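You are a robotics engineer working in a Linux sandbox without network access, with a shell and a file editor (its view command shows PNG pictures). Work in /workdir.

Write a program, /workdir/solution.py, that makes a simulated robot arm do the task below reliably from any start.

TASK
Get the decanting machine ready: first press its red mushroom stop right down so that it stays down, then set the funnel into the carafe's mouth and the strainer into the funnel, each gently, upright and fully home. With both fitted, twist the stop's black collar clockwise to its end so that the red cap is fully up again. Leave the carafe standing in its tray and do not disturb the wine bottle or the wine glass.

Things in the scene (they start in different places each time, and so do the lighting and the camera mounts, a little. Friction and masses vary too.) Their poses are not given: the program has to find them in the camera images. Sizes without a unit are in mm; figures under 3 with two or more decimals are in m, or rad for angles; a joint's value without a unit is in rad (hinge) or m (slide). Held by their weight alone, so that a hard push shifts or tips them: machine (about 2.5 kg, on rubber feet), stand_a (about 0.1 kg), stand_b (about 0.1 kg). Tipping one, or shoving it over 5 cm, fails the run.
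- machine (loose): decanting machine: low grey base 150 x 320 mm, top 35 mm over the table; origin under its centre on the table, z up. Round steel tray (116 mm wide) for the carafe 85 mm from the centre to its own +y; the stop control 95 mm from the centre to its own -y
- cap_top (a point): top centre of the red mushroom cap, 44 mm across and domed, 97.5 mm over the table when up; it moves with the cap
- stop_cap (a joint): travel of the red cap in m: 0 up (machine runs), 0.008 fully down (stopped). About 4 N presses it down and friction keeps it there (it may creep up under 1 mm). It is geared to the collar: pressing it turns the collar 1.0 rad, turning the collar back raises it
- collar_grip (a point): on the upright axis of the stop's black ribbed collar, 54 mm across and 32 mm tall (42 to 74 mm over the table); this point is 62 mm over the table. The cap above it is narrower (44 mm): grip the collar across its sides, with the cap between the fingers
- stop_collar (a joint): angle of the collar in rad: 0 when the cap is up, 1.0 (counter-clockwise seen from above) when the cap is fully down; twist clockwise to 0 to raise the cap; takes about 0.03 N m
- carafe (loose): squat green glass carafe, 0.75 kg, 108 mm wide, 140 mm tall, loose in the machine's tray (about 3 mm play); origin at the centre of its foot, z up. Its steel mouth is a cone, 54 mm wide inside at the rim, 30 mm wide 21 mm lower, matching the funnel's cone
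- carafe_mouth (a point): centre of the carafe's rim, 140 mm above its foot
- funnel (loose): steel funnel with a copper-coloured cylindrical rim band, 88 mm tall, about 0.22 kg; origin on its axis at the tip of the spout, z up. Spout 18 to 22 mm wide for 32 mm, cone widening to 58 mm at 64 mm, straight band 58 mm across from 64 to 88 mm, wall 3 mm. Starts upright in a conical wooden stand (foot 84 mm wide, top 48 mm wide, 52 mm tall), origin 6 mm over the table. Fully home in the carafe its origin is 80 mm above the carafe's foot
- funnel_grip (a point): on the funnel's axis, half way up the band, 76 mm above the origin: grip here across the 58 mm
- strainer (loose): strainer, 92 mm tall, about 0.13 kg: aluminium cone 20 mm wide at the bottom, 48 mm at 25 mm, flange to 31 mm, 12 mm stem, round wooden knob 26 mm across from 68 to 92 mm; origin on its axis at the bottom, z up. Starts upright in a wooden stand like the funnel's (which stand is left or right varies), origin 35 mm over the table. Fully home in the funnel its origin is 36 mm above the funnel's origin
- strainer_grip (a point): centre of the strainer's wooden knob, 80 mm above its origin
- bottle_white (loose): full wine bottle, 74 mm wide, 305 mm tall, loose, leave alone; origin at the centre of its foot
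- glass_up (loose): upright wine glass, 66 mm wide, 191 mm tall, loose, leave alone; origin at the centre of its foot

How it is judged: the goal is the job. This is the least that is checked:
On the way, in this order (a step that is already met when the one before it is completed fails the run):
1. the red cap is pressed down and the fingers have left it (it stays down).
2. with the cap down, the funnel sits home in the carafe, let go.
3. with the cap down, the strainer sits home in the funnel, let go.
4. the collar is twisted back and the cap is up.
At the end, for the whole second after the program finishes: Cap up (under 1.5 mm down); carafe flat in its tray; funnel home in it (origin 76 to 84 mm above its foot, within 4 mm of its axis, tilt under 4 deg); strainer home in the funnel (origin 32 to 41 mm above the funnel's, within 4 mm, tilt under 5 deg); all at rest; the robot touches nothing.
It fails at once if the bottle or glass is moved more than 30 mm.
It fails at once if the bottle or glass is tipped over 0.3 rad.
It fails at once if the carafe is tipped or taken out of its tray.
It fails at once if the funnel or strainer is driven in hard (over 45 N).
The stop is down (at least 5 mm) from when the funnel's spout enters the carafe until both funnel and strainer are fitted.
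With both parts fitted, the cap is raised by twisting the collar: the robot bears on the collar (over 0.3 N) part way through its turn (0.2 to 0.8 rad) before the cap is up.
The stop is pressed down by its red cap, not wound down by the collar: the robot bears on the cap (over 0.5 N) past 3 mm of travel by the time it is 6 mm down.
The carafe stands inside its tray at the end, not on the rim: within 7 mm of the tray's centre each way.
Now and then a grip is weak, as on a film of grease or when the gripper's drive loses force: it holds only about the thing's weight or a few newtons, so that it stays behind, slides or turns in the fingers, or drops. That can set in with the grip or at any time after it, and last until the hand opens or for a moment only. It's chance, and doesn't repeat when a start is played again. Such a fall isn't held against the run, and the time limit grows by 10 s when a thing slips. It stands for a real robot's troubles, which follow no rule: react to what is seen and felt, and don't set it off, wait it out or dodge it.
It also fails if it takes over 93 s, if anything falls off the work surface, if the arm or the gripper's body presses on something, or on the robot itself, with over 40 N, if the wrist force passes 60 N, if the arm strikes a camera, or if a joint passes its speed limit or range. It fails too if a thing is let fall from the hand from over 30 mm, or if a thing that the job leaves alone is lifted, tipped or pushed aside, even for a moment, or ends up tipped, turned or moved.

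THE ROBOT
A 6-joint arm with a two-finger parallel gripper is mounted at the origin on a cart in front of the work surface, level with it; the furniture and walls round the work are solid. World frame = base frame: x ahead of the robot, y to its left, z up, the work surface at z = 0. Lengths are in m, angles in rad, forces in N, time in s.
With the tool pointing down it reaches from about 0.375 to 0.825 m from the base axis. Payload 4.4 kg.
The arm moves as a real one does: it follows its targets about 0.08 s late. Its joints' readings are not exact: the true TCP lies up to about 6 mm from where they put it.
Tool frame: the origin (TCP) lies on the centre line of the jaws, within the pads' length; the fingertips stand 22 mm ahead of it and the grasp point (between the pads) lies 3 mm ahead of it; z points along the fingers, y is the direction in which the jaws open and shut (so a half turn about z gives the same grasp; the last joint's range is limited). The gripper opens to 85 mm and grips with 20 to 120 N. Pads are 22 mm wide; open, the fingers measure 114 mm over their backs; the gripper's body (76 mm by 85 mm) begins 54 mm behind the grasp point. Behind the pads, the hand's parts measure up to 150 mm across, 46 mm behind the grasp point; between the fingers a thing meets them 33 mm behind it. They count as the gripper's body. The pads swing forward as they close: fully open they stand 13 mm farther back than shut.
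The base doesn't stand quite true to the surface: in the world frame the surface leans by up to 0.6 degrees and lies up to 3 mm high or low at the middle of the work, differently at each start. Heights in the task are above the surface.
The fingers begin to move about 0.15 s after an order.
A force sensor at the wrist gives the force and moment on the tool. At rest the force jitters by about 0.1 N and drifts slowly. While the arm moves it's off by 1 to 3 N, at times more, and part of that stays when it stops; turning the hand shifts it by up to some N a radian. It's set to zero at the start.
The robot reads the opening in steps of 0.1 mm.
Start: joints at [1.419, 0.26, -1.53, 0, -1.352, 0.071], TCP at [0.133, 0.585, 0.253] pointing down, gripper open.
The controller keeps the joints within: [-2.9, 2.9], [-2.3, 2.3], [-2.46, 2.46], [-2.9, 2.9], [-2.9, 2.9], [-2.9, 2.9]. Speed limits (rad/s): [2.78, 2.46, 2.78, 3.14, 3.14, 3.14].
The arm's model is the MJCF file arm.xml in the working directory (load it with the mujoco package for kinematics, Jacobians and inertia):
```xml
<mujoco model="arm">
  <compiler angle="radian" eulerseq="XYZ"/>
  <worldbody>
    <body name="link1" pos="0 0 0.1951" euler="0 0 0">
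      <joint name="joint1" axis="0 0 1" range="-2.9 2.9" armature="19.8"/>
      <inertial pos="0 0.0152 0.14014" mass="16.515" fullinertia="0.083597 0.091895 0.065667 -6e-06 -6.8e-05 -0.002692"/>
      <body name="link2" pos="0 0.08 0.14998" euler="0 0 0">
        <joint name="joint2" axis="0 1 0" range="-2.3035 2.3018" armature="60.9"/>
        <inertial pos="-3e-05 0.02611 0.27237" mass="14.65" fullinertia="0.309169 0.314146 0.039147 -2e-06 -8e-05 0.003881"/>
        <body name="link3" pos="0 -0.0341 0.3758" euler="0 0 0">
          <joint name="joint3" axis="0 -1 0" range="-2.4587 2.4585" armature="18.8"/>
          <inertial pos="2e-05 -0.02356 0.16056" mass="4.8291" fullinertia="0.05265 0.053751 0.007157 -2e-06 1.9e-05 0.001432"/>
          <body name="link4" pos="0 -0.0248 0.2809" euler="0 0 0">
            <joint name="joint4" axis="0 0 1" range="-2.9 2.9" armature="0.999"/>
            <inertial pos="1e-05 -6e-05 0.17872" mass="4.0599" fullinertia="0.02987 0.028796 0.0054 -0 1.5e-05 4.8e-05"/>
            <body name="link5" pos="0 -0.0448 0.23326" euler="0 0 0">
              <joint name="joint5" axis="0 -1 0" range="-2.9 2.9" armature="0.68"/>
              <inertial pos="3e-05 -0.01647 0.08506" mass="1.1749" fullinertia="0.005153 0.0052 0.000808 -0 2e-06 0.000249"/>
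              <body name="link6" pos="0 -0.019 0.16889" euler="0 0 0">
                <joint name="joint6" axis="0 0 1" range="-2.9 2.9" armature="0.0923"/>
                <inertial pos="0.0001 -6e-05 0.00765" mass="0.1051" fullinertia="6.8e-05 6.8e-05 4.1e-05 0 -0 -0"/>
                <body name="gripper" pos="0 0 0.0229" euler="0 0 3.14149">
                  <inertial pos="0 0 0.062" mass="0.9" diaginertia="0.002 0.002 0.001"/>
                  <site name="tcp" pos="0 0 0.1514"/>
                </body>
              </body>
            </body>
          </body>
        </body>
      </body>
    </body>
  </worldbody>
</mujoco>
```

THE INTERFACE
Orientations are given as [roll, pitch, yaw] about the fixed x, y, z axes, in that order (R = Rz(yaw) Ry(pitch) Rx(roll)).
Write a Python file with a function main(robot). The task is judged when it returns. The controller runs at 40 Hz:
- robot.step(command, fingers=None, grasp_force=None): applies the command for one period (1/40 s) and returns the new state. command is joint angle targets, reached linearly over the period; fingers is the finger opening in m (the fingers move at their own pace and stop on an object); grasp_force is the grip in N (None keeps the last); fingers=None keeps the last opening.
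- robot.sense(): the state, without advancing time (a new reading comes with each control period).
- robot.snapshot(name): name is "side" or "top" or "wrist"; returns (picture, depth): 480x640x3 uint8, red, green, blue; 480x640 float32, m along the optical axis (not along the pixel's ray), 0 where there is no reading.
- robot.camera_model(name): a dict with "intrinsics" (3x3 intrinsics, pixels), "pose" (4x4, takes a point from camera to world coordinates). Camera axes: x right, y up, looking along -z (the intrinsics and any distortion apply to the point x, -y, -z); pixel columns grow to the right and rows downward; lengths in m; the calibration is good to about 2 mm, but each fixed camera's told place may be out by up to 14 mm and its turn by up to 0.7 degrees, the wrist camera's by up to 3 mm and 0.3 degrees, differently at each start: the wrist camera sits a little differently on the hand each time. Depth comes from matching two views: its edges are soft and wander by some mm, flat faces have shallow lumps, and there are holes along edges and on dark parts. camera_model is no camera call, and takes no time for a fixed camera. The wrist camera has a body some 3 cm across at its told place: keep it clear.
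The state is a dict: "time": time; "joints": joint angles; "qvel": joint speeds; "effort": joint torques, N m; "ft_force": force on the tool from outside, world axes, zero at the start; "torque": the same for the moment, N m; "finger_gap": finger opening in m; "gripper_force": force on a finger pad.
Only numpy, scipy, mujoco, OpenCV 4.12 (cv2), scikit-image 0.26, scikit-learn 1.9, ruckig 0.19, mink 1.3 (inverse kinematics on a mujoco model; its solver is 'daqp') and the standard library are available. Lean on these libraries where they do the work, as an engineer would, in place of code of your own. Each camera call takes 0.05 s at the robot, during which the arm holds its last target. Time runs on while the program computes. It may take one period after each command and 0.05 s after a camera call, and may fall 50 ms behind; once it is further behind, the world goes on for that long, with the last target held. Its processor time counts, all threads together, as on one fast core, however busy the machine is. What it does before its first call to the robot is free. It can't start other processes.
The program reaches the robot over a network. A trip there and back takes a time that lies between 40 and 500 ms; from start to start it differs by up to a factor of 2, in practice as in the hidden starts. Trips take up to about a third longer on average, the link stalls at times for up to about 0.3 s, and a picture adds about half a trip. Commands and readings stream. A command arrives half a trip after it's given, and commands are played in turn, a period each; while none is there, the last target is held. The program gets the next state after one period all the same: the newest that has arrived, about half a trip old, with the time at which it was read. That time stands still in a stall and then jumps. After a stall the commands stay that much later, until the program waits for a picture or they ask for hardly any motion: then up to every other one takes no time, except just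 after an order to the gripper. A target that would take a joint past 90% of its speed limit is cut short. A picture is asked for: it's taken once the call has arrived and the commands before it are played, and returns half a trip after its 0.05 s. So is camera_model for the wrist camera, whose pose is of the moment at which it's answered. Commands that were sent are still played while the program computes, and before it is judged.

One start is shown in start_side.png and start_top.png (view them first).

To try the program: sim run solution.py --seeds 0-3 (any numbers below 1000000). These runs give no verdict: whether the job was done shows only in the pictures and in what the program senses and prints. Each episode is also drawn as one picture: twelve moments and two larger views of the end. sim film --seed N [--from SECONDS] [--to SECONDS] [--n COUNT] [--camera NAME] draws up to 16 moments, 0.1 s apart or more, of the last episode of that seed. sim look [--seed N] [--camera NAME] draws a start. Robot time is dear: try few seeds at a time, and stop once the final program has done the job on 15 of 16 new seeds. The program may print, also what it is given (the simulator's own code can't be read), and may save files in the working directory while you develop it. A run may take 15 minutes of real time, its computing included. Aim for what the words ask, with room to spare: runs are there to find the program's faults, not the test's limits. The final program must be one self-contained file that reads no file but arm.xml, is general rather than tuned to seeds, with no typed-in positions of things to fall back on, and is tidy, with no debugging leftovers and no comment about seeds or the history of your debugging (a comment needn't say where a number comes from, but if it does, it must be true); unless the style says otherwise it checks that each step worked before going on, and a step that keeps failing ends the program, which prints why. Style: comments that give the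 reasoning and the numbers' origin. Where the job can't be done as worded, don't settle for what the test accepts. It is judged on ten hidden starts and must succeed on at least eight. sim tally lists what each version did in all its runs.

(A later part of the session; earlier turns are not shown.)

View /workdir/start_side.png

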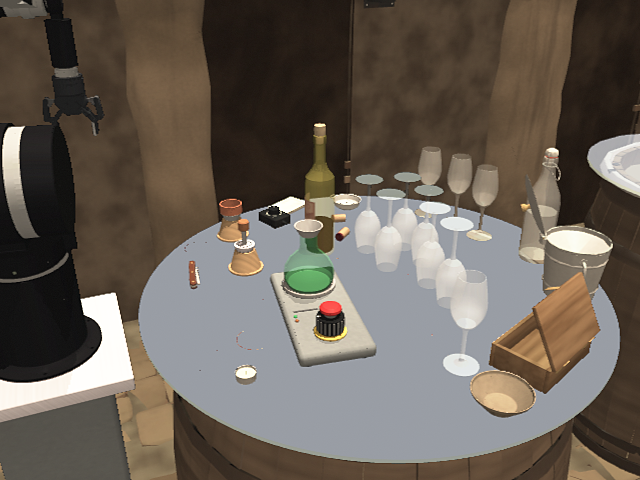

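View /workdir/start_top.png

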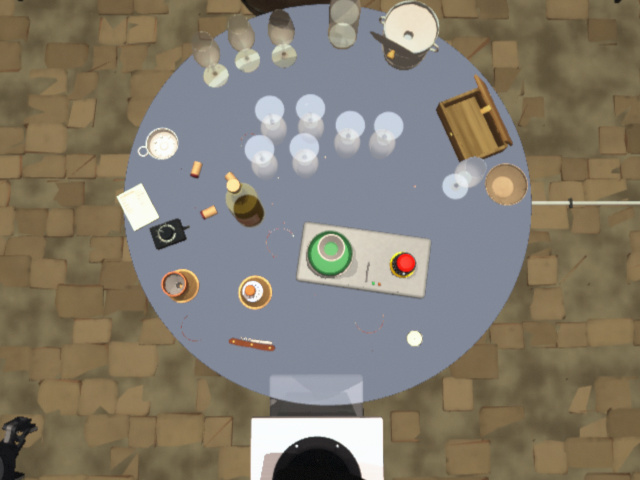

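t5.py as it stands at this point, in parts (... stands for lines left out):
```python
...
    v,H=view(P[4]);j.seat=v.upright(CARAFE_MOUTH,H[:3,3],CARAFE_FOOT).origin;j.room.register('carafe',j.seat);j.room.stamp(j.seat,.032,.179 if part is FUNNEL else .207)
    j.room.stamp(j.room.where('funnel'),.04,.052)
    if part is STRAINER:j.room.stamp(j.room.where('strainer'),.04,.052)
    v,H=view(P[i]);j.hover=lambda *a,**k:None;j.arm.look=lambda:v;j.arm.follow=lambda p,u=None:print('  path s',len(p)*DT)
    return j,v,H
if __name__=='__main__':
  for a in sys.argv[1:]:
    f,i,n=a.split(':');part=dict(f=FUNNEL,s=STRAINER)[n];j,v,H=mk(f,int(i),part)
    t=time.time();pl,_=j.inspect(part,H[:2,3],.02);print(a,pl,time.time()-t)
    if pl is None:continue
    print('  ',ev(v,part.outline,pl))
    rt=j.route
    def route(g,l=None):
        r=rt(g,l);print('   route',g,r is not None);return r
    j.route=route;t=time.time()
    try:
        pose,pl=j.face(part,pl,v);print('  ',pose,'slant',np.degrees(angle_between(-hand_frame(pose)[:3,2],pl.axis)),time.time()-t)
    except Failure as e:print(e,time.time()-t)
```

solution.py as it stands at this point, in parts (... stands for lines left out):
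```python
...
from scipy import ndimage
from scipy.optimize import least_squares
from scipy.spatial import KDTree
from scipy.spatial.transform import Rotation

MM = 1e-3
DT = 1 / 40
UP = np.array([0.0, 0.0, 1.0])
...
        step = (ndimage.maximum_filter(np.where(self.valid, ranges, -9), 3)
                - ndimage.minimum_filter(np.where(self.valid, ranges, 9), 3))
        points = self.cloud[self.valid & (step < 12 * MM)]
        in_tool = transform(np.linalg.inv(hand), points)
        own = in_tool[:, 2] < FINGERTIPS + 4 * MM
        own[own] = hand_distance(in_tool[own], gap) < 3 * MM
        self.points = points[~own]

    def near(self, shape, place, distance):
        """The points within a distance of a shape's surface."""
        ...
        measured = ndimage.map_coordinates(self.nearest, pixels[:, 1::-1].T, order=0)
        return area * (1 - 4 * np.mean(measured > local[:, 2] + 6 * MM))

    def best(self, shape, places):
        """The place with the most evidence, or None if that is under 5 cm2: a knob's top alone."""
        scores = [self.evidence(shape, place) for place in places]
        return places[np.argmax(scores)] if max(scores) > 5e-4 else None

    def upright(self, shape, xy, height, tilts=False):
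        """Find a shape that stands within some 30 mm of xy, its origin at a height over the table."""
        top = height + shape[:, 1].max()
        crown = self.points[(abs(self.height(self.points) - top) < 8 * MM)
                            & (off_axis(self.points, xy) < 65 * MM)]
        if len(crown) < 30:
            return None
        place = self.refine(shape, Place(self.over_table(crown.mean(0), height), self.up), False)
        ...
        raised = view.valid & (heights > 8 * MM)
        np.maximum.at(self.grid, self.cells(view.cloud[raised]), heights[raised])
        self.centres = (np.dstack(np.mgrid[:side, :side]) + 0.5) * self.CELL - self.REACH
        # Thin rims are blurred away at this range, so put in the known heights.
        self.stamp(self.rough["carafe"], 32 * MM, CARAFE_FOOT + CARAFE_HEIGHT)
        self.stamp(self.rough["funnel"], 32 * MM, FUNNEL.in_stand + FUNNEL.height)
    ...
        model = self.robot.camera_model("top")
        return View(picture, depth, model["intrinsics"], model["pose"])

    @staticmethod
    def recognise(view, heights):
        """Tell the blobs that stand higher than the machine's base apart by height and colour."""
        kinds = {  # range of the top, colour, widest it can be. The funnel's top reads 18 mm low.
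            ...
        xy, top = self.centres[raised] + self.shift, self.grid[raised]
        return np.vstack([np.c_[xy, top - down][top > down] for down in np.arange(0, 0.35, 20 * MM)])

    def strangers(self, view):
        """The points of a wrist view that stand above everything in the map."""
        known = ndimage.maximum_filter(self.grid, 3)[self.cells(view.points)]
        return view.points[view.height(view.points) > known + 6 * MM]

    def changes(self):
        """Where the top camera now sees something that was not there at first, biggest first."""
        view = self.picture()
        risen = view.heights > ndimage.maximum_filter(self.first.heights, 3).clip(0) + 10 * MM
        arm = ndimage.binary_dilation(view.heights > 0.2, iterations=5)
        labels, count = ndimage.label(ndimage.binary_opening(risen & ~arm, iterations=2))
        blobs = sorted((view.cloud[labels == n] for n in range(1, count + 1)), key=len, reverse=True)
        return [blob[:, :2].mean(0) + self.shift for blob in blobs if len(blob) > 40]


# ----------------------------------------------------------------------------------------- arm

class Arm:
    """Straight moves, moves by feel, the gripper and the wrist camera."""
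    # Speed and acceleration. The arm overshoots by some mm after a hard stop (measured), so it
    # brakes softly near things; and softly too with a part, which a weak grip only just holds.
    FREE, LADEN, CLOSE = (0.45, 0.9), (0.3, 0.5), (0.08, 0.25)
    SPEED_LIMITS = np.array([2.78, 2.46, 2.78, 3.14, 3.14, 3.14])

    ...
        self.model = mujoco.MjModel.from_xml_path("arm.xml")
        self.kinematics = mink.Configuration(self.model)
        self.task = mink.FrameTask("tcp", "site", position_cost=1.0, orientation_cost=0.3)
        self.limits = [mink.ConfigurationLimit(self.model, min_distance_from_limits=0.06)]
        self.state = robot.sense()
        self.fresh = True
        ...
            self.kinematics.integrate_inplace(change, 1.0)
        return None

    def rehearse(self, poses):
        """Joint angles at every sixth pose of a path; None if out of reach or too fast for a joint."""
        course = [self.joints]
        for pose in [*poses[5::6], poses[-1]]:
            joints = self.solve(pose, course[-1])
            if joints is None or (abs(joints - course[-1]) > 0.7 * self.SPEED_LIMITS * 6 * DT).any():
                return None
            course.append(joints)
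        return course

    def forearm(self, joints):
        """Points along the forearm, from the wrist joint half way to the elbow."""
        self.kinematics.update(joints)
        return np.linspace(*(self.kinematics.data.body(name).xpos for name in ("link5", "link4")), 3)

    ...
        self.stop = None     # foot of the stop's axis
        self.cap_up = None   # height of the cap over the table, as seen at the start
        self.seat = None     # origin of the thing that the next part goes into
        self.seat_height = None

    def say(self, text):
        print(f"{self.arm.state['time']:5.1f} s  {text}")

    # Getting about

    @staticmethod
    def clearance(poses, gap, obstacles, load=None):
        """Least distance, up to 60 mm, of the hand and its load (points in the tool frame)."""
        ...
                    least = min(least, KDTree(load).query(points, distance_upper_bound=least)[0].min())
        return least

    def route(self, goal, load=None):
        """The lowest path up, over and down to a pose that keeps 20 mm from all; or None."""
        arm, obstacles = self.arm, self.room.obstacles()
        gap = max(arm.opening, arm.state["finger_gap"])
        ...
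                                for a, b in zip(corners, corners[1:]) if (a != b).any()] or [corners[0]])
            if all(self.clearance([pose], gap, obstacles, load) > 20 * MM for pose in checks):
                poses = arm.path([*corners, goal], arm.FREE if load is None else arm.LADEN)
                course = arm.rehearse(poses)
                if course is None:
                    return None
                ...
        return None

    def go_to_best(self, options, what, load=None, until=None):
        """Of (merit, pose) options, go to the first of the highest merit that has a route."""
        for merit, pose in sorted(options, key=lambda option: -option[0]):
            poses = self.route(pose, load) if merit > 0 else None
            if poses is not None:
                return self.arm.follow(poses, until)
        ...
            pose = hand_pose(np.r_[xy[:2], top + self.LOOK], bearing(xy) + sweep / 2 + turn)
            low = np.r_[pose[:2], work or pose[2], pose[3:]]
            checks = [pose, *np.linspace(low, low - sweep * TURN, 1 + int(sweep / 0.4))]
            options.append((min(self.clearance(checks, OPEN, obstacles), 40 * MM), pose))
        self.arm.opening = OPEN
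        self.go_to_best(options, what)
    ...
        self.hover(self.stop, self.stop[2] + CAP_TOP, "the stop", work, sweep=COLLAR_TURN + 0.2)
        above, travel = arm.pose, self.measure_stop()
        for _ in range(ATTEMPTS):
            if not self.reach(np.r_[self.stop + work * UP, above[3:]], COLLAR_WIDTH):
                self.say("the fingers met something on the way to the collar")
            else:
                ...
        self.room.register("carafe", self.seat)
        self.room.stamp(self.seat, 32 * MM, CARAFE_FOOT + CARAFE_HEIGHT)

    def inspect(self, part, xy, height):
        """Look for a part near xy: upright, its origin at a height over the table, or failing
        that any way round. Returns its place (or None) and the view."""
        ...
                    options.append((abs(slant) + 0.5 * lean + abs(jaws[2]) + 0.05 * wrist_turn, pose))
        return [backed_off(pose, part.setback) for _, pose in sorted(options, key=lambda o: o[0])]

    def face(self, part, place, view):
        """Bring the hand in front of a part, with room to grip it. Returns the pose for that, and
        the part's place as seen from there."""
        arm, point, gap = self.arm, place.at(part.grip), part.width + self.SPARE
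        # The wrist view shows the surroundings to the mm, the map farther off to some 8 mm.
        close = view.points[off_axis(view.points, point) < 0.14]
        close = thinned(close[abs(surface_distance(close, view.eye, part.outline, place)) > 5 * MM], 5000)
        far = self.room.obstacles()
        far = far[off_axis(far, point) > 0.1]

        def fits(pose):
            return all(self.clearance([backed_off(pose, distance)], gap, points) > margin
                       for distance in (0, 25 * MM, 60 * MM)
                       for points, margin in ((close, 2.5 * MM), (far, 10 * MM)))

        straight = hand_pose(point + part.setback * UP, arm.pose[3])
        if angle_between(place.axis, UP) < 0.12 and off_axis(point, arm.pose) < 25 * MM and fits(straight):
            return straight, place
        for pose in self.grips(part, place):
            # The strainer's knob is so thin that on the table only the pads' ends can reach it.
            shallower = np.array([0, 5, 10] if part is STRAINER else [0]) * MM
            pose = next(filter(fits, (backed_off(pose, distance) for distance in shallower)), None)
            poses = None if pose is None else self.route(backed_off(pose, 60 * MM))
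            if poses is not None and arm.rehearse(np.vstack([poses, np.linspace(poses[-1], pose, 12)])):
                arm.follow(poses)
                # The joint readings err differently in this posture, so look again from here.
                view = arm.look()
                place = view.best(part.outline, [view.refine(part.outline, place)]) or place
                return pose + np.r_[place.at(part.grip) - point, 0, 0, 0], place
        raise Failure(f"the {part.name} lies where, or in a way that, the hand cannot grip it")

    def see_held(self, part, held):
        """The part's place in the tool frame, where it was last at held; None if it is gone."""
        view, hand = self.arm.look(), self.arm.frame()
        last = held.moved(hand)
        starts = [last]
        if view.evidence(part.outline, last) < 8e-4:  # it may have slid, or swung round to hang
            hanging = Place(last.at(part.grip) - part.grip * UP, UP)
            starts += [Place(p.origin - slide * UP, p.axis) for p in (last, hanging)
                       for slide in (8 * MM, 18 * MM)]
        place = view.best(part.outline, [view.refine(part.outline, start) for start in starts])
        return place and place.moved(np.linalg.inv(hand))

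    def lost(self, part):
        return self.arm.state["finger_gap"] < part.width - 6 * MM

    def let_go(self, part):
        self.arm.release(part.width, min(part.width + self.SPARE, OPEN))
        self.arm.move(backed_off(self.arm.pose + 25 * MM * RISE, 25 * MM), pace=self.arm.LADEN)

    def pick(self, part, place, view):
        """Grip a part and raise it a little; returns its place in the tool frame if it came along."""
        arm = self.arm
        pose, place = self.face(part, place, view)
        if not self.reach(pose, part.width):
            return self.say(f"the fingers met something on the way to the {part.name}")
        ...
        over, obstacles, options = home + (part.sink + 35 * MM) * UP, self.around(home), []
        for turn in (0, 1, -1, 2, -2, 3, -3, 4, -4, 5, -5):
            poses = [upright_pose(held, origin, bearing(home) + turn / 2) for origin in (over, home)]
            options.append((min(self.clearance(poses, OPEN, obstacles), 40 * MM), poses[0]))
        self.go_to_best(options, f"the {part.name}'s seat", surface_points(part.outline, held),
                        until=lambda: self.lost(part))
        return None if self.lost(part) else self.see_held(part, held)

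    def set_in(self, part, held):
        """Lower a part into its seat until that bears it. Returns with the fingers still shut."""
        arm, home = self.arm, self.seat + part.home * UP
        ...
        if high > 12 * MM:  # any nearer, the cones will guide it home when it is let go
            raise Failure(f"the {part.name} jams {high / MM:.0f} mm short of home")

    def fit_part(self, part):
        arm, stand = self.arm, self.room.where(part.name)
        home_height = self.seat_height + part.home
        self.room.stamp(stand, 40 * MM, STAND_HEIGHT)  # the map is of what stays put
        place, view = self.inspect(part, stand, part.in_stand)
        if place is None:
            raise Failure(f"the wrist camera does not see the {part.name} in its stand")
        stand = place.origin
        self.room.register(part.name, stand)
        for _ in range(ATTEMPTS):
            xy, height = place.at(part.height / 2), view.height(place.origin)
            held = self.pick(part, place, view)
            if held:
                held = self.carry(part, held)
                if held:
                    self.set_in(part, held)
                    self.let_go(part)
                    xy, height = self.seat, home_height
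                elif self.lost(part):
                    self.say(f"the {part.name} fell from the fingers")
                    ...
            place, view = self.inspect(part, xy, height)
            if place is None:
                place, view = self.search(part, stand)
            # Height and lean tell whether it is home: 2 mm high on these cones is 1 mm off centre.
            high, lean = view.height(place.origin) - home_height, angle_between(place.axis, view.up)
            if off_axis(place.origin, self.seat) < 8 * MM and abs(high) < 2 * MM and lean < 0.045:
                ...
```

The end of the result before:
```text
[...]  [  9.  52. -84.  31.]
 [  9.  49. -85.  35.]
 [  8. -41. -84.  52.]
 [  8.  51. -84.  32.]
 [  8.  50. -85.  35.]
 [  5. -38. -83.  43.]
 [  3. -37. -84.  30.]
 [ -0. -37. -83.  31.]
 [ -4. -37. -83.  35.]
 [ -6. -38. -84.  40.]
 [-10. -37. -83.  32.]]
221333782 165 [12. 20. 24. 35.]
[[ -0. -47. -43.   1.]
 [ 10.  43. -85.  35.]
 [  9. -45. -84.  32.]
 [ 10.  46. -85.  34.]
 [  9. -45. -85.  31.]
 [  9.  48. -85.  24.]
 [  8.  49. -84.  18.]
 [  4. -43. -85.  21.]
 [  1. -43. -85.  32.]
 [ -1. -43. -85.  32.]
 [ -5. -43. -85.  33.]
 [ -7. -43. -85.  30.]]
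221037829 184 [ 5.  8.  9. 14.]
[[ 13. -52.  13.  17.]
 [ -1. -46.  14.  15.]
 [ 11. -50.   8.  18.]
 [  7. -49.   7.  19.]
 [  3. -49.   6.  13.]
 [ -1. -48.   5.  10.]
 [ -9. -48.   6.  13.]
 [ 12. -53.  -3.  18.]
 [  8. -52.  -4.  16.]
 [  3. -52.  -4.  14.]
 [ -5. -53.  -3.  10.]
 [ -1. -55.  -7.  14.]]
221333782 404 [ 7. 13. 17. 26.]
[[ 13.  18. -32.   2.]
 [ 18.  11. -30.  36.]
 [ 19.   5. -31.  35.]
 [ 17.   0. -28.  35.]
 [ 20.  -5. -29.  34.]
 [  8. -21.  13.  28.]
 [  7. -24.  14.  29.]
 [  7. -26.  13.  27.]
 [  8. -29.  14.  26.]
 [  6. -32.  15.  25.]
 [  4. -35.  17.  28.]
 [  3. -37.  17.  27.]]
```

```bash
cd /workdir; python - <<'E'
s=open('solution.py').read()
def rep(a,b):
    global s
    assert s.count(a)==1,(s.count(a),a)
    s=s.replace(a,b)
def between(a,b,new):
    global s
    s=s[:s.index(a)]+new+s[s.index(b):]
rep("from scipy.spatial.transform import Rotation\n","from scipy.spatial.transform import Rotation\nfrom sklearn.cluster import DBSCAN\n")
rep('''        in_tool = transform(np.linalg.inv(hand), points)
        own = in_tool[:, 2] < FINGERTIPS + 4 * MM
        own[own] = hand_distance(in_tool[own], gap) < 3 * MM
''','''        in_tool = transform(np.linalg.inv(hand), points)
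        margin = 12 * MM if gap > OPEN - 2 * MM else 3 * MM  # narrow when it may hold something
        own = in_tool[:, 2] < FINGERTIPS + margin
        own[own] = hand_distance(in_tool[own], gap) < margin
''')
between("    def best(","    def upright(",'''    def best(self, shape, places):
        """The place with the most evidence, or None if that is too little.

        A true match shows about as much area as the shape's widest section, or up to a quarter
        less (measured); a strainer's knob alone would show under a third of it.
        """
        scores = [self.evidence(shape, place) for place in places]
        enough = 0.4 * np.pi * shape[:, 0].max() ** 2
        return places[np.argmax(scores)] if max(scores, default=0) > enough else None

''')
rep('''        # Thin rims are blurred''','''        # Tall things, the bottle and the glasses, get a cell's more berth.
        wider = ndimage.maximum_filter(self.grid, 3)
        self.grid = np.where(wider > 0.14, wider, self.grid)
        # Thin rims are blurred''')
between("    def strangers(","# ----------------------------------------------------------------------------------------- arm",'''    def strangers(self, view):
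        """Part-sized lumps of points in a wrist view that stand above the map, biggest first."""
        known, height = ndimage.maximum_filter(self.grid, 3)[self.cells(view.points)], view.height(view.points)
        points = thinned(view.points[(height > known + 6 * MM) & (height < 0.27)], 3000)
        if len(points) < 60:
            return []
        labels = DBSCAN(eps=10 * MM, min_samples=8).fit_predict(points)
        lumps = [points[labels == label] for label in range(labels.max() + 1)]
        lumps = [lump for lump in lumps if len(lump) >= 60 and 25 * MM < np.ptp(lump, axis=0).max() < 0.13]
        return sorted(lumps, key=len, reverse=True)

    def changes(self):
        """Where the top camera now sees something that was not there at first, biggest first."""
        view = self.picture()
        risen = view.heights > ndimage.maximum_filter(self.first.heights, 3).clip(0) + 10 * MM
        arm = ndimage.binary_dilation(ndimage.binary_opening(risen & (view.heights > 0.2)), iterations=5)
        labels, count = ndimage.label(ndimage.binary_opening(risen & ~arm, iterations=2))
        blobs = sorted((view.cloud[labels == n] for n in range(1, count + 1)), key=len, reverse=True)
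        return [blob[:, :2].mean(0) + self.shift for blob in blobs if len(blob) > 40]


''')
rep('''self.limits = [mink.ConfigurationLimit(self.model, min_distance_from_limits=0.06)]''','''self.limits = [mink.ConfigurationLimit(self.model, min_distance_from_limits=0.04)]''')
between("    def rehearse(","    def forearm(",'''    def rehearse(self, poses):
        """Joint angles at every sixth pose of a path; None if a joint would come within 0.12 of
        its limit, or pass 70% of its top speed."""
        course = [self.joints]
        for pose in [*poses[5::6], poses[-1]]:
            joints = self.solve(pose, course[-1])
            if (joints is None or (abs(joints) > self.model.jnt_range[:, 1] - 0.12).any()
                    or (abs(joints - course[-1]) > 0.7 * self.SPEED_LIMITS * 6 * DT).any()):
                return None
            course.append(joints)
        return course

''')
rep('''    def route(self, goal, load=None):
        """The lowest path up, over and down to a pose that keeps 20 mm from all; or None."""''','''    def route(self, goal, then, load=None):
        """The lowest path up, over and down to goal that keeps 20 mm from all; None if the arm
        cannot follow it and go straight on to the pose then."""''')
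rep("course = arm.rehearse(poses)","course = arm.rehearse(np.vstack([poses, np.linspace(goal, then, 24)]))")
rep('''(merit, pose) options, go to the first of the highest merit that has a route."""
        for merit, pose in sorted(options, key=lambda option: -option[0]):
            poses = self.route(pose, load) if merit > 0 else None''','''(room, goal, then) options, go to the first of the roomiest that has a route."""
        for room, goal, then in sorted(options, key=lambda option: -option[0]):
            poses = self.route(goal, then, load) if room > 5 * MM else None''')
rep("obstacles), 40 * MM), pose))","obstacles), 40 * MM), pose, checks[-1]))")
rep("obstacles), 40 * MM), poses[0]))","obstacles), 40 * MM), *poses))")
rep("self.reach(np.r_[self.stop + work * UP, above[3:]], COLLAR_WIDTH)","self.reach(np.r_[self.stop + work * UP, above[3:]], COLLAR_WIDTH + self.SPARE)")
rep("        self.seat_height = None\n","        self.seat_height = None\n        self.holders = []    # where the present part can stand: (xy, its origin's height there)\n")
between("    def inspect(","    @staticmethod\n    def grips(",'''    def inspect(self, part, xy):
        """Look for a part near xy: standing in its stand or seat, or failing that any way round.
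        Returns its place (or None) and the view."""
        heights = [height for centre, height in self.holders if off_axis(centre, xy) < 25 * MM]
        if heights:
            level = self.stop[2] + heights[0]
            self.hover(xy, level + part.height, f"the {part.name}", work=level + part.grip)
        else:  # lying, either part stands at most 60 mm over what it is on
            obstacles = self.room.obstacles()
            level = obstacles[off_axis(obstacles, xy) < 80 * MM, 2].max(initial=STAND_HEIGHT)
            self.hover(xy, level + 60 * MM, f"the {part.name}")
        view = self.arm.look()
        places = [view.upright(part.outline, centre, height, tilts=True)
                  for centre, height in self.holders if off_axis(centre, xy) < 0.15]
        places = [place for place in places if place]
        if not any(angle_between(place.axis, view.up) < 0.1 for place in places):
            for lump in self.room.strangers(view)[:3]:
                if place := view.tumbled(part.outline, lump):
                    places.append(place)
                    break
        return view.best(part.outline, places), view

    def search(self, part):
        """Find a part that has fallen out of the wrist camera's sight."""
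        tried = [centre for centre, _ in self.holders]
        for lookout in (hand_pose(self.stop + 0.28 * UP, bearing(self.stop)), self.park):
            self.go_to_best([(1, lookout, lookout)], "a place that leaves the table in view")
            self.arm.settle()
            for xy in self.room.changes()[:3]:
                if np.hypot(*xy) < 0.8 and all(off_axis(xy, other) > 30 * MM for other in tried):
                    tried.append(xy)
                    place, view = self.inspect(part, xy)
                    if place:
                        return place, view
        for centre, _ in self.holders:
            place, view = self.inspect(part, centre)
            if place:
                return place, view
        raise Failure(f"the {part.name} fell and is nowhere to be seen within reach")

    def reach(self, pose, opening):
        """Bring the fingers round a thing; returns False, backed off, if they meet anything."""
        arm = self.arm
        arm.opening = opening
        push, before = arm.tare(), backed_off(pose, 45 * MM)
        pace = arm.CLOSE if abs(pose[4:]).max() < 0.05 else arm.TIGHT
        # Moving upsets the force reading by up to 3 N, so twice that is taken as a touch.
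        if not arm.move(before, pose, pace=pace, until=lambda: np.linalg.norm(push()) > 6):
            touch = np.r_[arm.frame()[:3, 3], pose[3:]]
            if np.linalg.norm(touch - pose) > 4 * MM:
                arm.move(before)
                return False
            arm.move(backed_off(touch, 1.5 * MM))  # the table, as good as where it was expected
        arm.settle(0.8 * MM)
        return True

''')
rep("FREE, LADEN, CLOSE = (0.45, 0.9), (0.3, 0.5), (0.08, 0.25)","FREE, LADEN, CLOSE, TIGHT = (0.45, 0.9), (0.3, 0.5), (0.08, 0.25), (0.05, 0.08)")
between("    def face(","    def lost(",'''    def face(self, part, place, view):
        """Bring the hand in front of a part, with room to grip it. Returns the pose and the
        opening for that, and the part's place as seen from there."""
        arm, point = self.arm, place.at(part.grip)
        if angle_between(place.axis, UP) < 0.12 and off_axis(point, arm.pose) < 25 * MM and any(
                off_axis(point, centre) < 25 * MM for centre, _ in self.holders):
            # The hand hovers over it, with room to go down, and the pads will set it straight.
            return hand_pose(point + part.setback * UP, arm.pose[3]), part.width + self.SPARE, place

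        # The wrist view shows the surroundings to the mm, once stray points are left out; the
        # map shows what is farther off to some 8 mm.
        close = view.points[off_axis(view.points, point) < 0.14]
        close = close[abs(surface_distance(close, view.eye, part.outline, place)) > 5 * MM]
        close = thinned(close[KDTree(close).query(close, k=6)[0][:, -1] < 4 * MM], 6000)
        far = self.room.obstacles()
        far = far[off_axis(far, point) > 0.1]

        def fits(pose, opening):
            return all(self.clearance([backed_off(pose, distance)], opening, points) > margin
                       for distance in (0, 25 * MM, 60 * MM)
                       for points, margin in ((close, 2 * MM), (far, 8 * MM)))

        # The strainer's knob is so thin that on the table only the pads' ends can reach it.
        shallower = np.array([0, 5, 10] if part is STRAINER else [0, 3]) * MM
        grips = self.grips(part, place)
        for opening in (part.width + self.SPARE, part.width + 6 * MM):
            for grip in grips:
                pose = next((p for p in (backed_off(grip, d) for d in shallower) if fits(p, opening)), None)
                poses = None if pose is None else self.route(backed_off(pose, 60 * MM), pose)
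                if poses is not None:
                    arm.follow(poses)
                    # The joint readings err differently in this posture, so look again from here.
                    view = arm.look()
                    place = view.best(part.outline, [view.refine(part.outline, place)]) or place
                    return pose + np.r_[place.at(part.grip) - point, 0, 0, 0], opening, place
        raise Failure(f"the {part.name} lies where, or in a way that, the hand cannot grip it")

    def see_held(self, part, held):
        """The part's place in the tool frame, where it was last at held; None if it is gone."""
        view, hand = self.arm.look(), self.arm.frame()
        last = held.moved(hand)
        place = view.best(part.outline, [view.refine(part.outline, last)])
        if place is None or np.linalg.norm(place.origin - last.origin) > 3 * MM:
            # It may have slid, or swung round to hang, by more than one fit can follow.
            hanging = Place(last.at(part.grip) - part.grip * UP, UP)
            between = unit(last.axis + UP)
            starts = [last, Place(last.at(part.grip) - part.grip * between, between), hanging]
            starts = starts if angle_between(last.axis, UP) > 0.2 else [last]
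            place = view.best(part.outline, [view.refine(part.outline, Place(p.origin - slide * UP, p.axis))
                                             for p in starts for slide in (0, 10 * MM, 20 * MM)])
        self.arm.step()  # bring the readings up to date
        return None if place is None or self.lost(part) else place.moved(np.linalg.inv(hand))

''')
between("    def let_go(","    def set_in(",'''    def weak(self):
        """A sound grip keeps within 10% of its force (measured); one that slips does not."""
        return self.arm.state["gripper_force"] < 0.7 * self.arm.grip_force

    def let_go(self, part, opening):
        self.arm.release(part.width, opening)
        self.arm.move(backed_off(self.arm.pose, 40 * MM) + 10 * MM * RISE, pace=self.arm.LADEN)

    def put_back(self, part, held, place, pose):
        """Lower a slipping part onto where it was gripped, with the hand then at pose."""
        arm = self.arm
        if held and not self.lost(part):
            slid = max(place.at(part.grip)[2] - held.moved(hand_frame(pose)).at(part.grip)[2], 0)
            push, down = arm.tare(), pose[2] + slid

            def borne():
                return push()[2] > part.weight + 3 or self.lost(part)

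            if arm.move(np.r_[pose[:2], arm.pose[2:]], np.r_[pose[:2], min(down + 15 * MM, arm.pose[2]), pose[3:]],
                        until=borne):
                arm.feel_down(down, down, borne)

    def fetch(self, part, place, view):
        """Grip a part and carry it to over its seat. Returns its place in the tool frame; or None
        if it slipped, and the hand is empty again. Also returns where the part must now be."""
        arm, xy = self.arm, place.at(part.height / 2)
        pose, opening, place = self.face(part, place, view)
        if not self.reach(pose, opening):
            self.say(f"the fingers met something on the way to the {part.name}")
            return None, xy
        # 30 N holds the weight many times over, and is soft on the part when it meets its seat.
        firm, pose, held = arm.grip(part.width, 30.0), arm.pose, None
        if firm:
            gripped = place.moved(np.linalg.inv(arm.frame()))
            arm.move(pose + 12 * MM * RISE)
            held = self.see_held(part, gripped)
        if held and not self.weak() and held.moved(arm.frame()).at(part.grip)[2] > place.at(part.grip)[2] + 8 * MM:
            def leaving():
                return off_axis(arm.pose, pose) > 5 * MM

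            # A grip that weakens is undone while the part is still over where it came from.
            # After that the seat is the nearest safe place.
            arrived = self.carry(part, held, until=lambda: self.lost(part) or (self.weak() and not leaving()))
            held = None if self.lost(part) else self.see_held(part, held)
            if self.lost(part):
                self.say(f"the {part.name} fell from the fingers")
                return None, arm.frame()[:3, 3]
            if held is None:
                raise Failure(f"the fingers hold something, but the {part.name} is not seen in them")
            if arrived:
                return held, self.seat
        self.say(f"the grip on the {part.name} does not hold")
        self.put_back(part, held, place, pose)
        self.let_go(part, opening)
        return None, xy

    def carry(self, part, held, until):
        """Take a part to over its seat, upright; returns False if until() stopped that."""
        home = self.seat + part.home * UP
        # 35 mm over the rim: a part leaves the pads before it has slid down that far.
        over, obstacles, options = home + (part.sink + 35 * MM) * UP, self.around(home), []
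        for turn in (0, 1, -1, 2, -2, 3, -3, 4, -4, 5, -5):
            poses = [upright_pose(held, origin, bearing(home) + turn / 2) for origin in (over, home)]
            options.append((min(self.clearance(poses, OPEN, obstacles), 40 * MM), *poses))
        return self.go_to_best(options, f"the {part.name}'s seat", surface_points(part.outline, held), until)

''')
between("    def fit_part(","            # Height and lean tell",'''    def fit_part(self, part):
        stand, home_height = self.room.where(part.name), self.seat_height + part.home
        self.holders = [(stand, part.in_stand), (self.seat, home_height)]
        self.room.stamp(stand, 40 * MM, STAND_HEIGHT)  # the map is of what stays put
        place, view = self.inspect(part, stand)
        if place is None:
            raise Failure(f"the wrist camera does not see the {part.name} in its stand")
        self.holders[0] = (place.origin, part.in_stand)
        self.room.register(part.name, place.origin)
        for _ in range(ATTEMPTS):
            held, xy = self.fetch(part, place, view)
            if held:
                self.set_in(part, held)
                self.let_go(part, part.width + self.SPARE)
            place, view = self.inspect(part, xy)
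            if place is None:
                place, view = self.search(part)
''')
open('solution.py','w').write(s)
w=open('wrap.py').read().replace(' pick ',' fetch put_back face ');open('wrap.py','w').write(w)
t=open('t5.py').read().replace("j.inspect(part,H[:2,3],.02)","j.inspect(part,H[:2,3])").replace("def route(g,l=None):\n        r=rt(g,l)","def route(g,th,l=None):\n        r=rt(g,th,l)").replace("pose,pl=j.face(part,pl,v);print('  ',pose,","pose,op,pl=j.face(part,pl,v);print('  ',pose,op,").replace("    v,H=view(P[i]);j.hover","    j.holders=[(j.room.where(part.name),part.in_stand),(j.seat,.119 if part is FUNNEL else .155)]\n    v,H=view(P[i]);j.hover")
open('t5.py','w').write(t)
E
python t5.py 220882782:-3:f 220882782:-1:f 220857395:-1:f 221037829:-1:f 221333782:-1:s 221318653:-4:f 221105961:-4:f
cat > t7.py <<'E'
from t5 import *
j,v,H=mk('221333782',-1,STRAINER);o=pickle.load(open('data/r_221333782.pkl','rb'))
for i,p in enumerate(o['pics']):
    if p['n']=='top' and i:
        j.room.picture=lambda:View(p['rgb'],p['d'],p['cam']['intrinsics'],p['cam']['pose']);print(i,j.room.changes())
    elif i>11:
        v,H=view(p);print(i,H[:3,3],[(len(l),l.mean(0)) for l in j.room.strangers(v)])
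E
python t7.py
```

```text
220882782:-3:f Place(origin=array([0.4639, 0.0362, 0.0111]), axis=array([-0.1266,  0.9489,  0.2891])) 0.4557156562805176
   area 24.9 ghost 0.000 ev 24.9
   route [ 0.4493  0.1452  0.0891  1.7035 -0.      0.5775] True
  path s 3.475
   [ 0.4537  0.1128  0.0388  1.7035 -0.      0.5775] 0.078 slant 40.115516990380144 0.17288899421691895
220882782:-1:f Place(origin=array([0.463, 0.04 , 0.013]), axis=array([-0.1108,  0.9519,  0.2857])) 0.5209236145019531
   area 24.5 ghost 0.000 ev 24.5
   route [ 0.4512  0.1414  0.0951  1.6867 -0.      0.441 ] True
  path s 2.7750000000000004
   [ 0.4542  0.1159  0.0408  1.6867 -0.      0.441 ] 0.078 slant 48.178292759222686 0.23234796524047852
220857395:-1:f Place(origin=array([0.4984, 0.0476, 0.0055]), axis=array([ 0.0528, -0.3815,  0.9228])) 0.46668028831481934
   area 18.8 ghost 0.000 ev 18.8
   route [ 0.5035  0.0106  0.1427  1.7084 -0.     -0.1154] True
  path s 2.6500000000000004
   [ 0.5026  0.0174  0.0831  1.7084 -0.     -0.1154] 0.078 slant 16.043023129872925 0.204453706741333
221037829:-1:f Place(origin=array([0.5969, 0.1298, 0.0107]), axis=array([-0.9278, -0.2323,  0.2918])) 0.5084326267242432
   area 28.1 ghost 0.000 ev 28.1
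   route [ 0.5196  0.0858  0.0973  0.1251  0.3747 -0.1319] True
  path s 1.7750000000000001
   [ 0.5247  0.1084  0.0419  0.1251  0.3747 -0.1319] 0.064 slant 64.1829535164776 0.40903329849243164
221333782:-1:s None 0.7364509105682373
221318653:-4:f Place(origin=array([0.4515, 0.1591, 0.007 ]), axis=array([-0.0281, -0.017 ,  0.9995])) 0.10303425788879395
   area 27.5 ghost 0.000 ev 27.5
   [0.4493 0.1578 0.0905 0.3462 0.     0.    ] 0.078 slant 1.8834270250386547 0.0002999305725097656
221105961:-4:f Place(origin=array([ 0.2558, -0.0559,  0.0112]), axis=array([0.8546, 0.4285, 0.2932])) 0.5647265911102295
   area 26.3 ghost 0.000 ev 26.3
   route [ 0.3684  0.0006  0.0794  0.4647 -0.      0.8532] False
   route [ 0.3605 -0.0034  0.084   0.4647 -0.      0.7132] False
   route [ 0.3664 -0.0004  0.0775 -2.6768  0.     -0.8532] False
   route [ 0.3538 -0.0067  0.0896  0.4647 -0.      0.5732] False
   route [ 0.3605 -0.0034  0.084  -2.6768  0.     -0.7132] False
   route [ 0.3465 -0.0104  0.0941  0.4647 -0.      0.4332] False
   route [ 0.3538 -0.0067  0.0896 -2.6768  0.     -0.5732] False
   route [ 0.3388 -0.0143  0.0974  0.4647 -0.      0.2932] False
   route [ 0.3465 -0.0104  0.0941 -2.6768  0.     -0.4332] False
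   route [ 0.3307 -0.0184  0.0995  0.4647 -0.      0.1532] False
   route [ 0.3388 -0.0143  0.0974 -2.6768  0.     -0.2932] False
   route [ 0.3224 -0.0225  0.1002  0.4647 -0.      0.0132] False
   route [ 0.3307 -0.0184  0.0995 -2.6768  0.     -0.1532] False
   route [ 0.3566  0.0105  0.0836  0.3439 -0.3746  0.6902] False
   route [ 0.3224 -0.0225  0.1002 -2.6768  0.     -0.0132] False
   route [ 0.3473  0.0083  0.0865  0.3439 -0.3746  0.5502] False
   route [ 0.3566  0.0105  0.0836 -2.7977  0.3746 -0.6902] False
   route [ 0.3141 -0.0267  0.0997  0.4647 -0.     -0.1268] False
   route [ 0.339   0.007   0.0905  0.3439 -0.3746  0.4102] False
   route [ 0.3473  0.0083  0.0865 -2.7977  0.3746 -0.5502] False
   route [ 0.3141 -0.0267  0.0997 -2.6768  0.      0.1268] False
   route [ 0.3304  0.0052  0.0934  0.3439 -0.3746  0.2702] False
   route [ 0.3493 -0.0326  0.0934  0.5856  0.3746  0.2702] False
   route [ 0.339   0.007   0.0905 -2.7977  0.3746 -0.4102] False
   route [ 0.3493 -0.0326  0.0934 -2.556  -0.3746 -0.2702] False
   route [ 0.3216  0.0027  0.0951  0.3439 -0.3746  0.1302] False
   route [ 0.3304  0.0052  0.0934 -2.7977  0.3746 -0.2702] False
   route [ 0.3421 -0.0382  0.0951  0.5856  0.3746  0.1302] False
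   route [ 0.3421 -0.0382  0.0951 -2.556  -0.3746 -0.1302] False
   route [ 0.3216  0.0027  0.0951 -2.7977  0.3746 -0.1302] False
   route [ 0.3128 -0.0002  0.0956  0.3439 -0.3746 -0.0098] False
   route [ 0.3345 -0.0435  0.0956  0.5856  0.3746 -0.0098] False
   route [ 0.3345 -0.0435  0.0956 -2.556  -0.3746  0.0098] False
   route [ 0.3128 -0.0002  0.0956 -2.7977  0.3746  0.0098] False
   route [ 0.3041 -0.0036  0.0949  0.3439 -0.3746 -0.1498] False
   route [ 0.3266 -0.0484  0.0949  0.5856  0.3746 -0.1498] False
   route [ 0.3266 -0.0484  0.0949 -2.556  -0.3746  0.1498] False
   route [ 0.3041 -0.0036  0.0949 -2.7977  0.3746  0.1498] False
   route [ 0.3684  0.0006  0.0794  0.4647 -0.      0.8532] False
   route [ 0.3605 -0.0034  0.084   0.4647 -0.      0.7132] False
   route [ 0.3664 -0.0004  0.0775 -2.6768  0.     -0.8532] False
   route [ 0.3538 -0.0067  0.0896  0.4647 -0.      0.5732] False
   route [ 0.3605 -0.0034  0.084  -2.6768  0.     -0.7132] False
   route [ 0.3465 -0.0104  0.0941  0.4647 -0.      0.4332] False
   route [ 0.3538 -0.0067  0.0896 -2.6768  0.     -0.5732] False
   route [ 0.3388 -0.0143  0.0974  0.4647 -0.      0.2932] False
   route [ 0.3465 -0.0104  0.0941 -2.6768  0.     -0.4332] False
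   route [ 0.3307 -0.0184  0.0995  0.4647 -0.      0.1532] False
   route [ 0.3388 -0.0143  0.0974 -2.6768  0.     -0.2932] False
   route [ 0.3224 -0.0225  0.1002  0.4647 -0.      0.0132] False
   route [ 0.3307 -0.0184  0.0995 -2.6768  0.     -0.1532] False
   route [ 0.3224 -0.0225  0.1002 -2.6768  0.     -0.0132] False
   route [ 0.3485  0.0098  0.0889  0.3439 -0.3746  0.5502] False
   route [ 0.3141 -0.0267  0.0997  0.4647 -0.     -0.1268] False
   route [ 0.3398  0.0084  0.093   0.3439 -0.3746  0.4102] False
   route [ 0.3485  0.0098  0.0889 -2.7977  0.3746 -0.5502] False
   route [ 0.3141 -0.0267  0.0997 -2.6768  0.      0.1268] False
   route [ 0.3304  0.0052  0.0934  0.3439 -0.3746  0.2702] False
   route [ 0.3506 -0.0331  0.0961  0.5856  0.3746  0.2702] False
   route [ 0.3398  0.0084  0.093  -2.7977  0.3746 -0.4102] False
   route [ 0.3506 -0.0331  0.0961 -2.556  -0.3746 -0.2702] False
   route [ 0.3216  0.0027  0.0951  0.3439 -0.3746  0.1302] False
   route [ 0.3304  0.0052  0.0934 -2.7977  0.3746 -0.2702] False
   route [ 0.3421 -0.0382  0.0951  0.5856  0.3746  0.1302] False
   route [ 0.3421 -0.0382  0.0951 -2.556  -0.3746 -0.1302] False
   route [ 0.3216  0.0027  0.0951 -2.7977  0.3746 -0.1302] False
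   route [ 0.3128 -0.0002  0.0956  0.3439 -0.3746 -0.0098] False
   route [ 0.3345 -0.0435  0.0956  0.5856  0.3746 -0.0098] False
   route [ 0.3345 -0.0435  0.0956 -2.556  -0.3746  0.0098] False
   route [ 0.3128 -0.0002  0.0956 -2.7977  0.3746  0.0098] False
   route [ 0.3041 -0.0036  0.0949  0.3439 -0.3746 -0.1498] False
   route [ 0.3266 -0.0484  0.0949  0.5856  0.3746 -0.1498] False
   route [ 0.3266 -0.0484  0.0949 -2.556  -0.3746  0.1498] False
   route [ 0.3041 -0.0036  0.0949 -2.7977  0.3746  0.1498] False
the funnel lies where, or in a way that, the hand cannot grip it 2.0381150245666504
12 [0.5224 0.1653 0.1346] [(913, array([0.487 , 0.126 , 0.1893])), (383, array([0.5369, 0.1582, 0.0835]))]
13 [ 0.5671 -0.0468  0.3312] [(340, array([0.5907, 0.1504, 0.0395]))]
14 [array([0.6002, 0.1841]), array([ 0.5597, -0.0572]), array([0.6306, 0.2259])]
15 [0.6013 0.1882 0.4523] [(64, array([0.6391, 0.2301, 0.0296])), (60, array([0.5977, 0.1806, 0.0466]))]
16 [ 0.5603 -0.0545  0.3291] [(197, array([0.5965, 0.1751, 0.0405]))]
17 [array([0.5979, 0.1802]), array([ 0.561 , -0.0559]), array([0.6315, 0.2249])]
18 [0.5986 0.1825 0.4545] [(63, array([0.598 , 0.1806, 0.0462]))]
19 [ 0.5615 -0.0531  0.329 ] [(202, array([0.5962, 0.1745, 0.0411]))]
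20 [0.5217 0.1639 0.1878] [(587, array([0.5949, 0.1818, 0.0434])), (364, array([0.6334, 0.2283, 0.0281]))]
```

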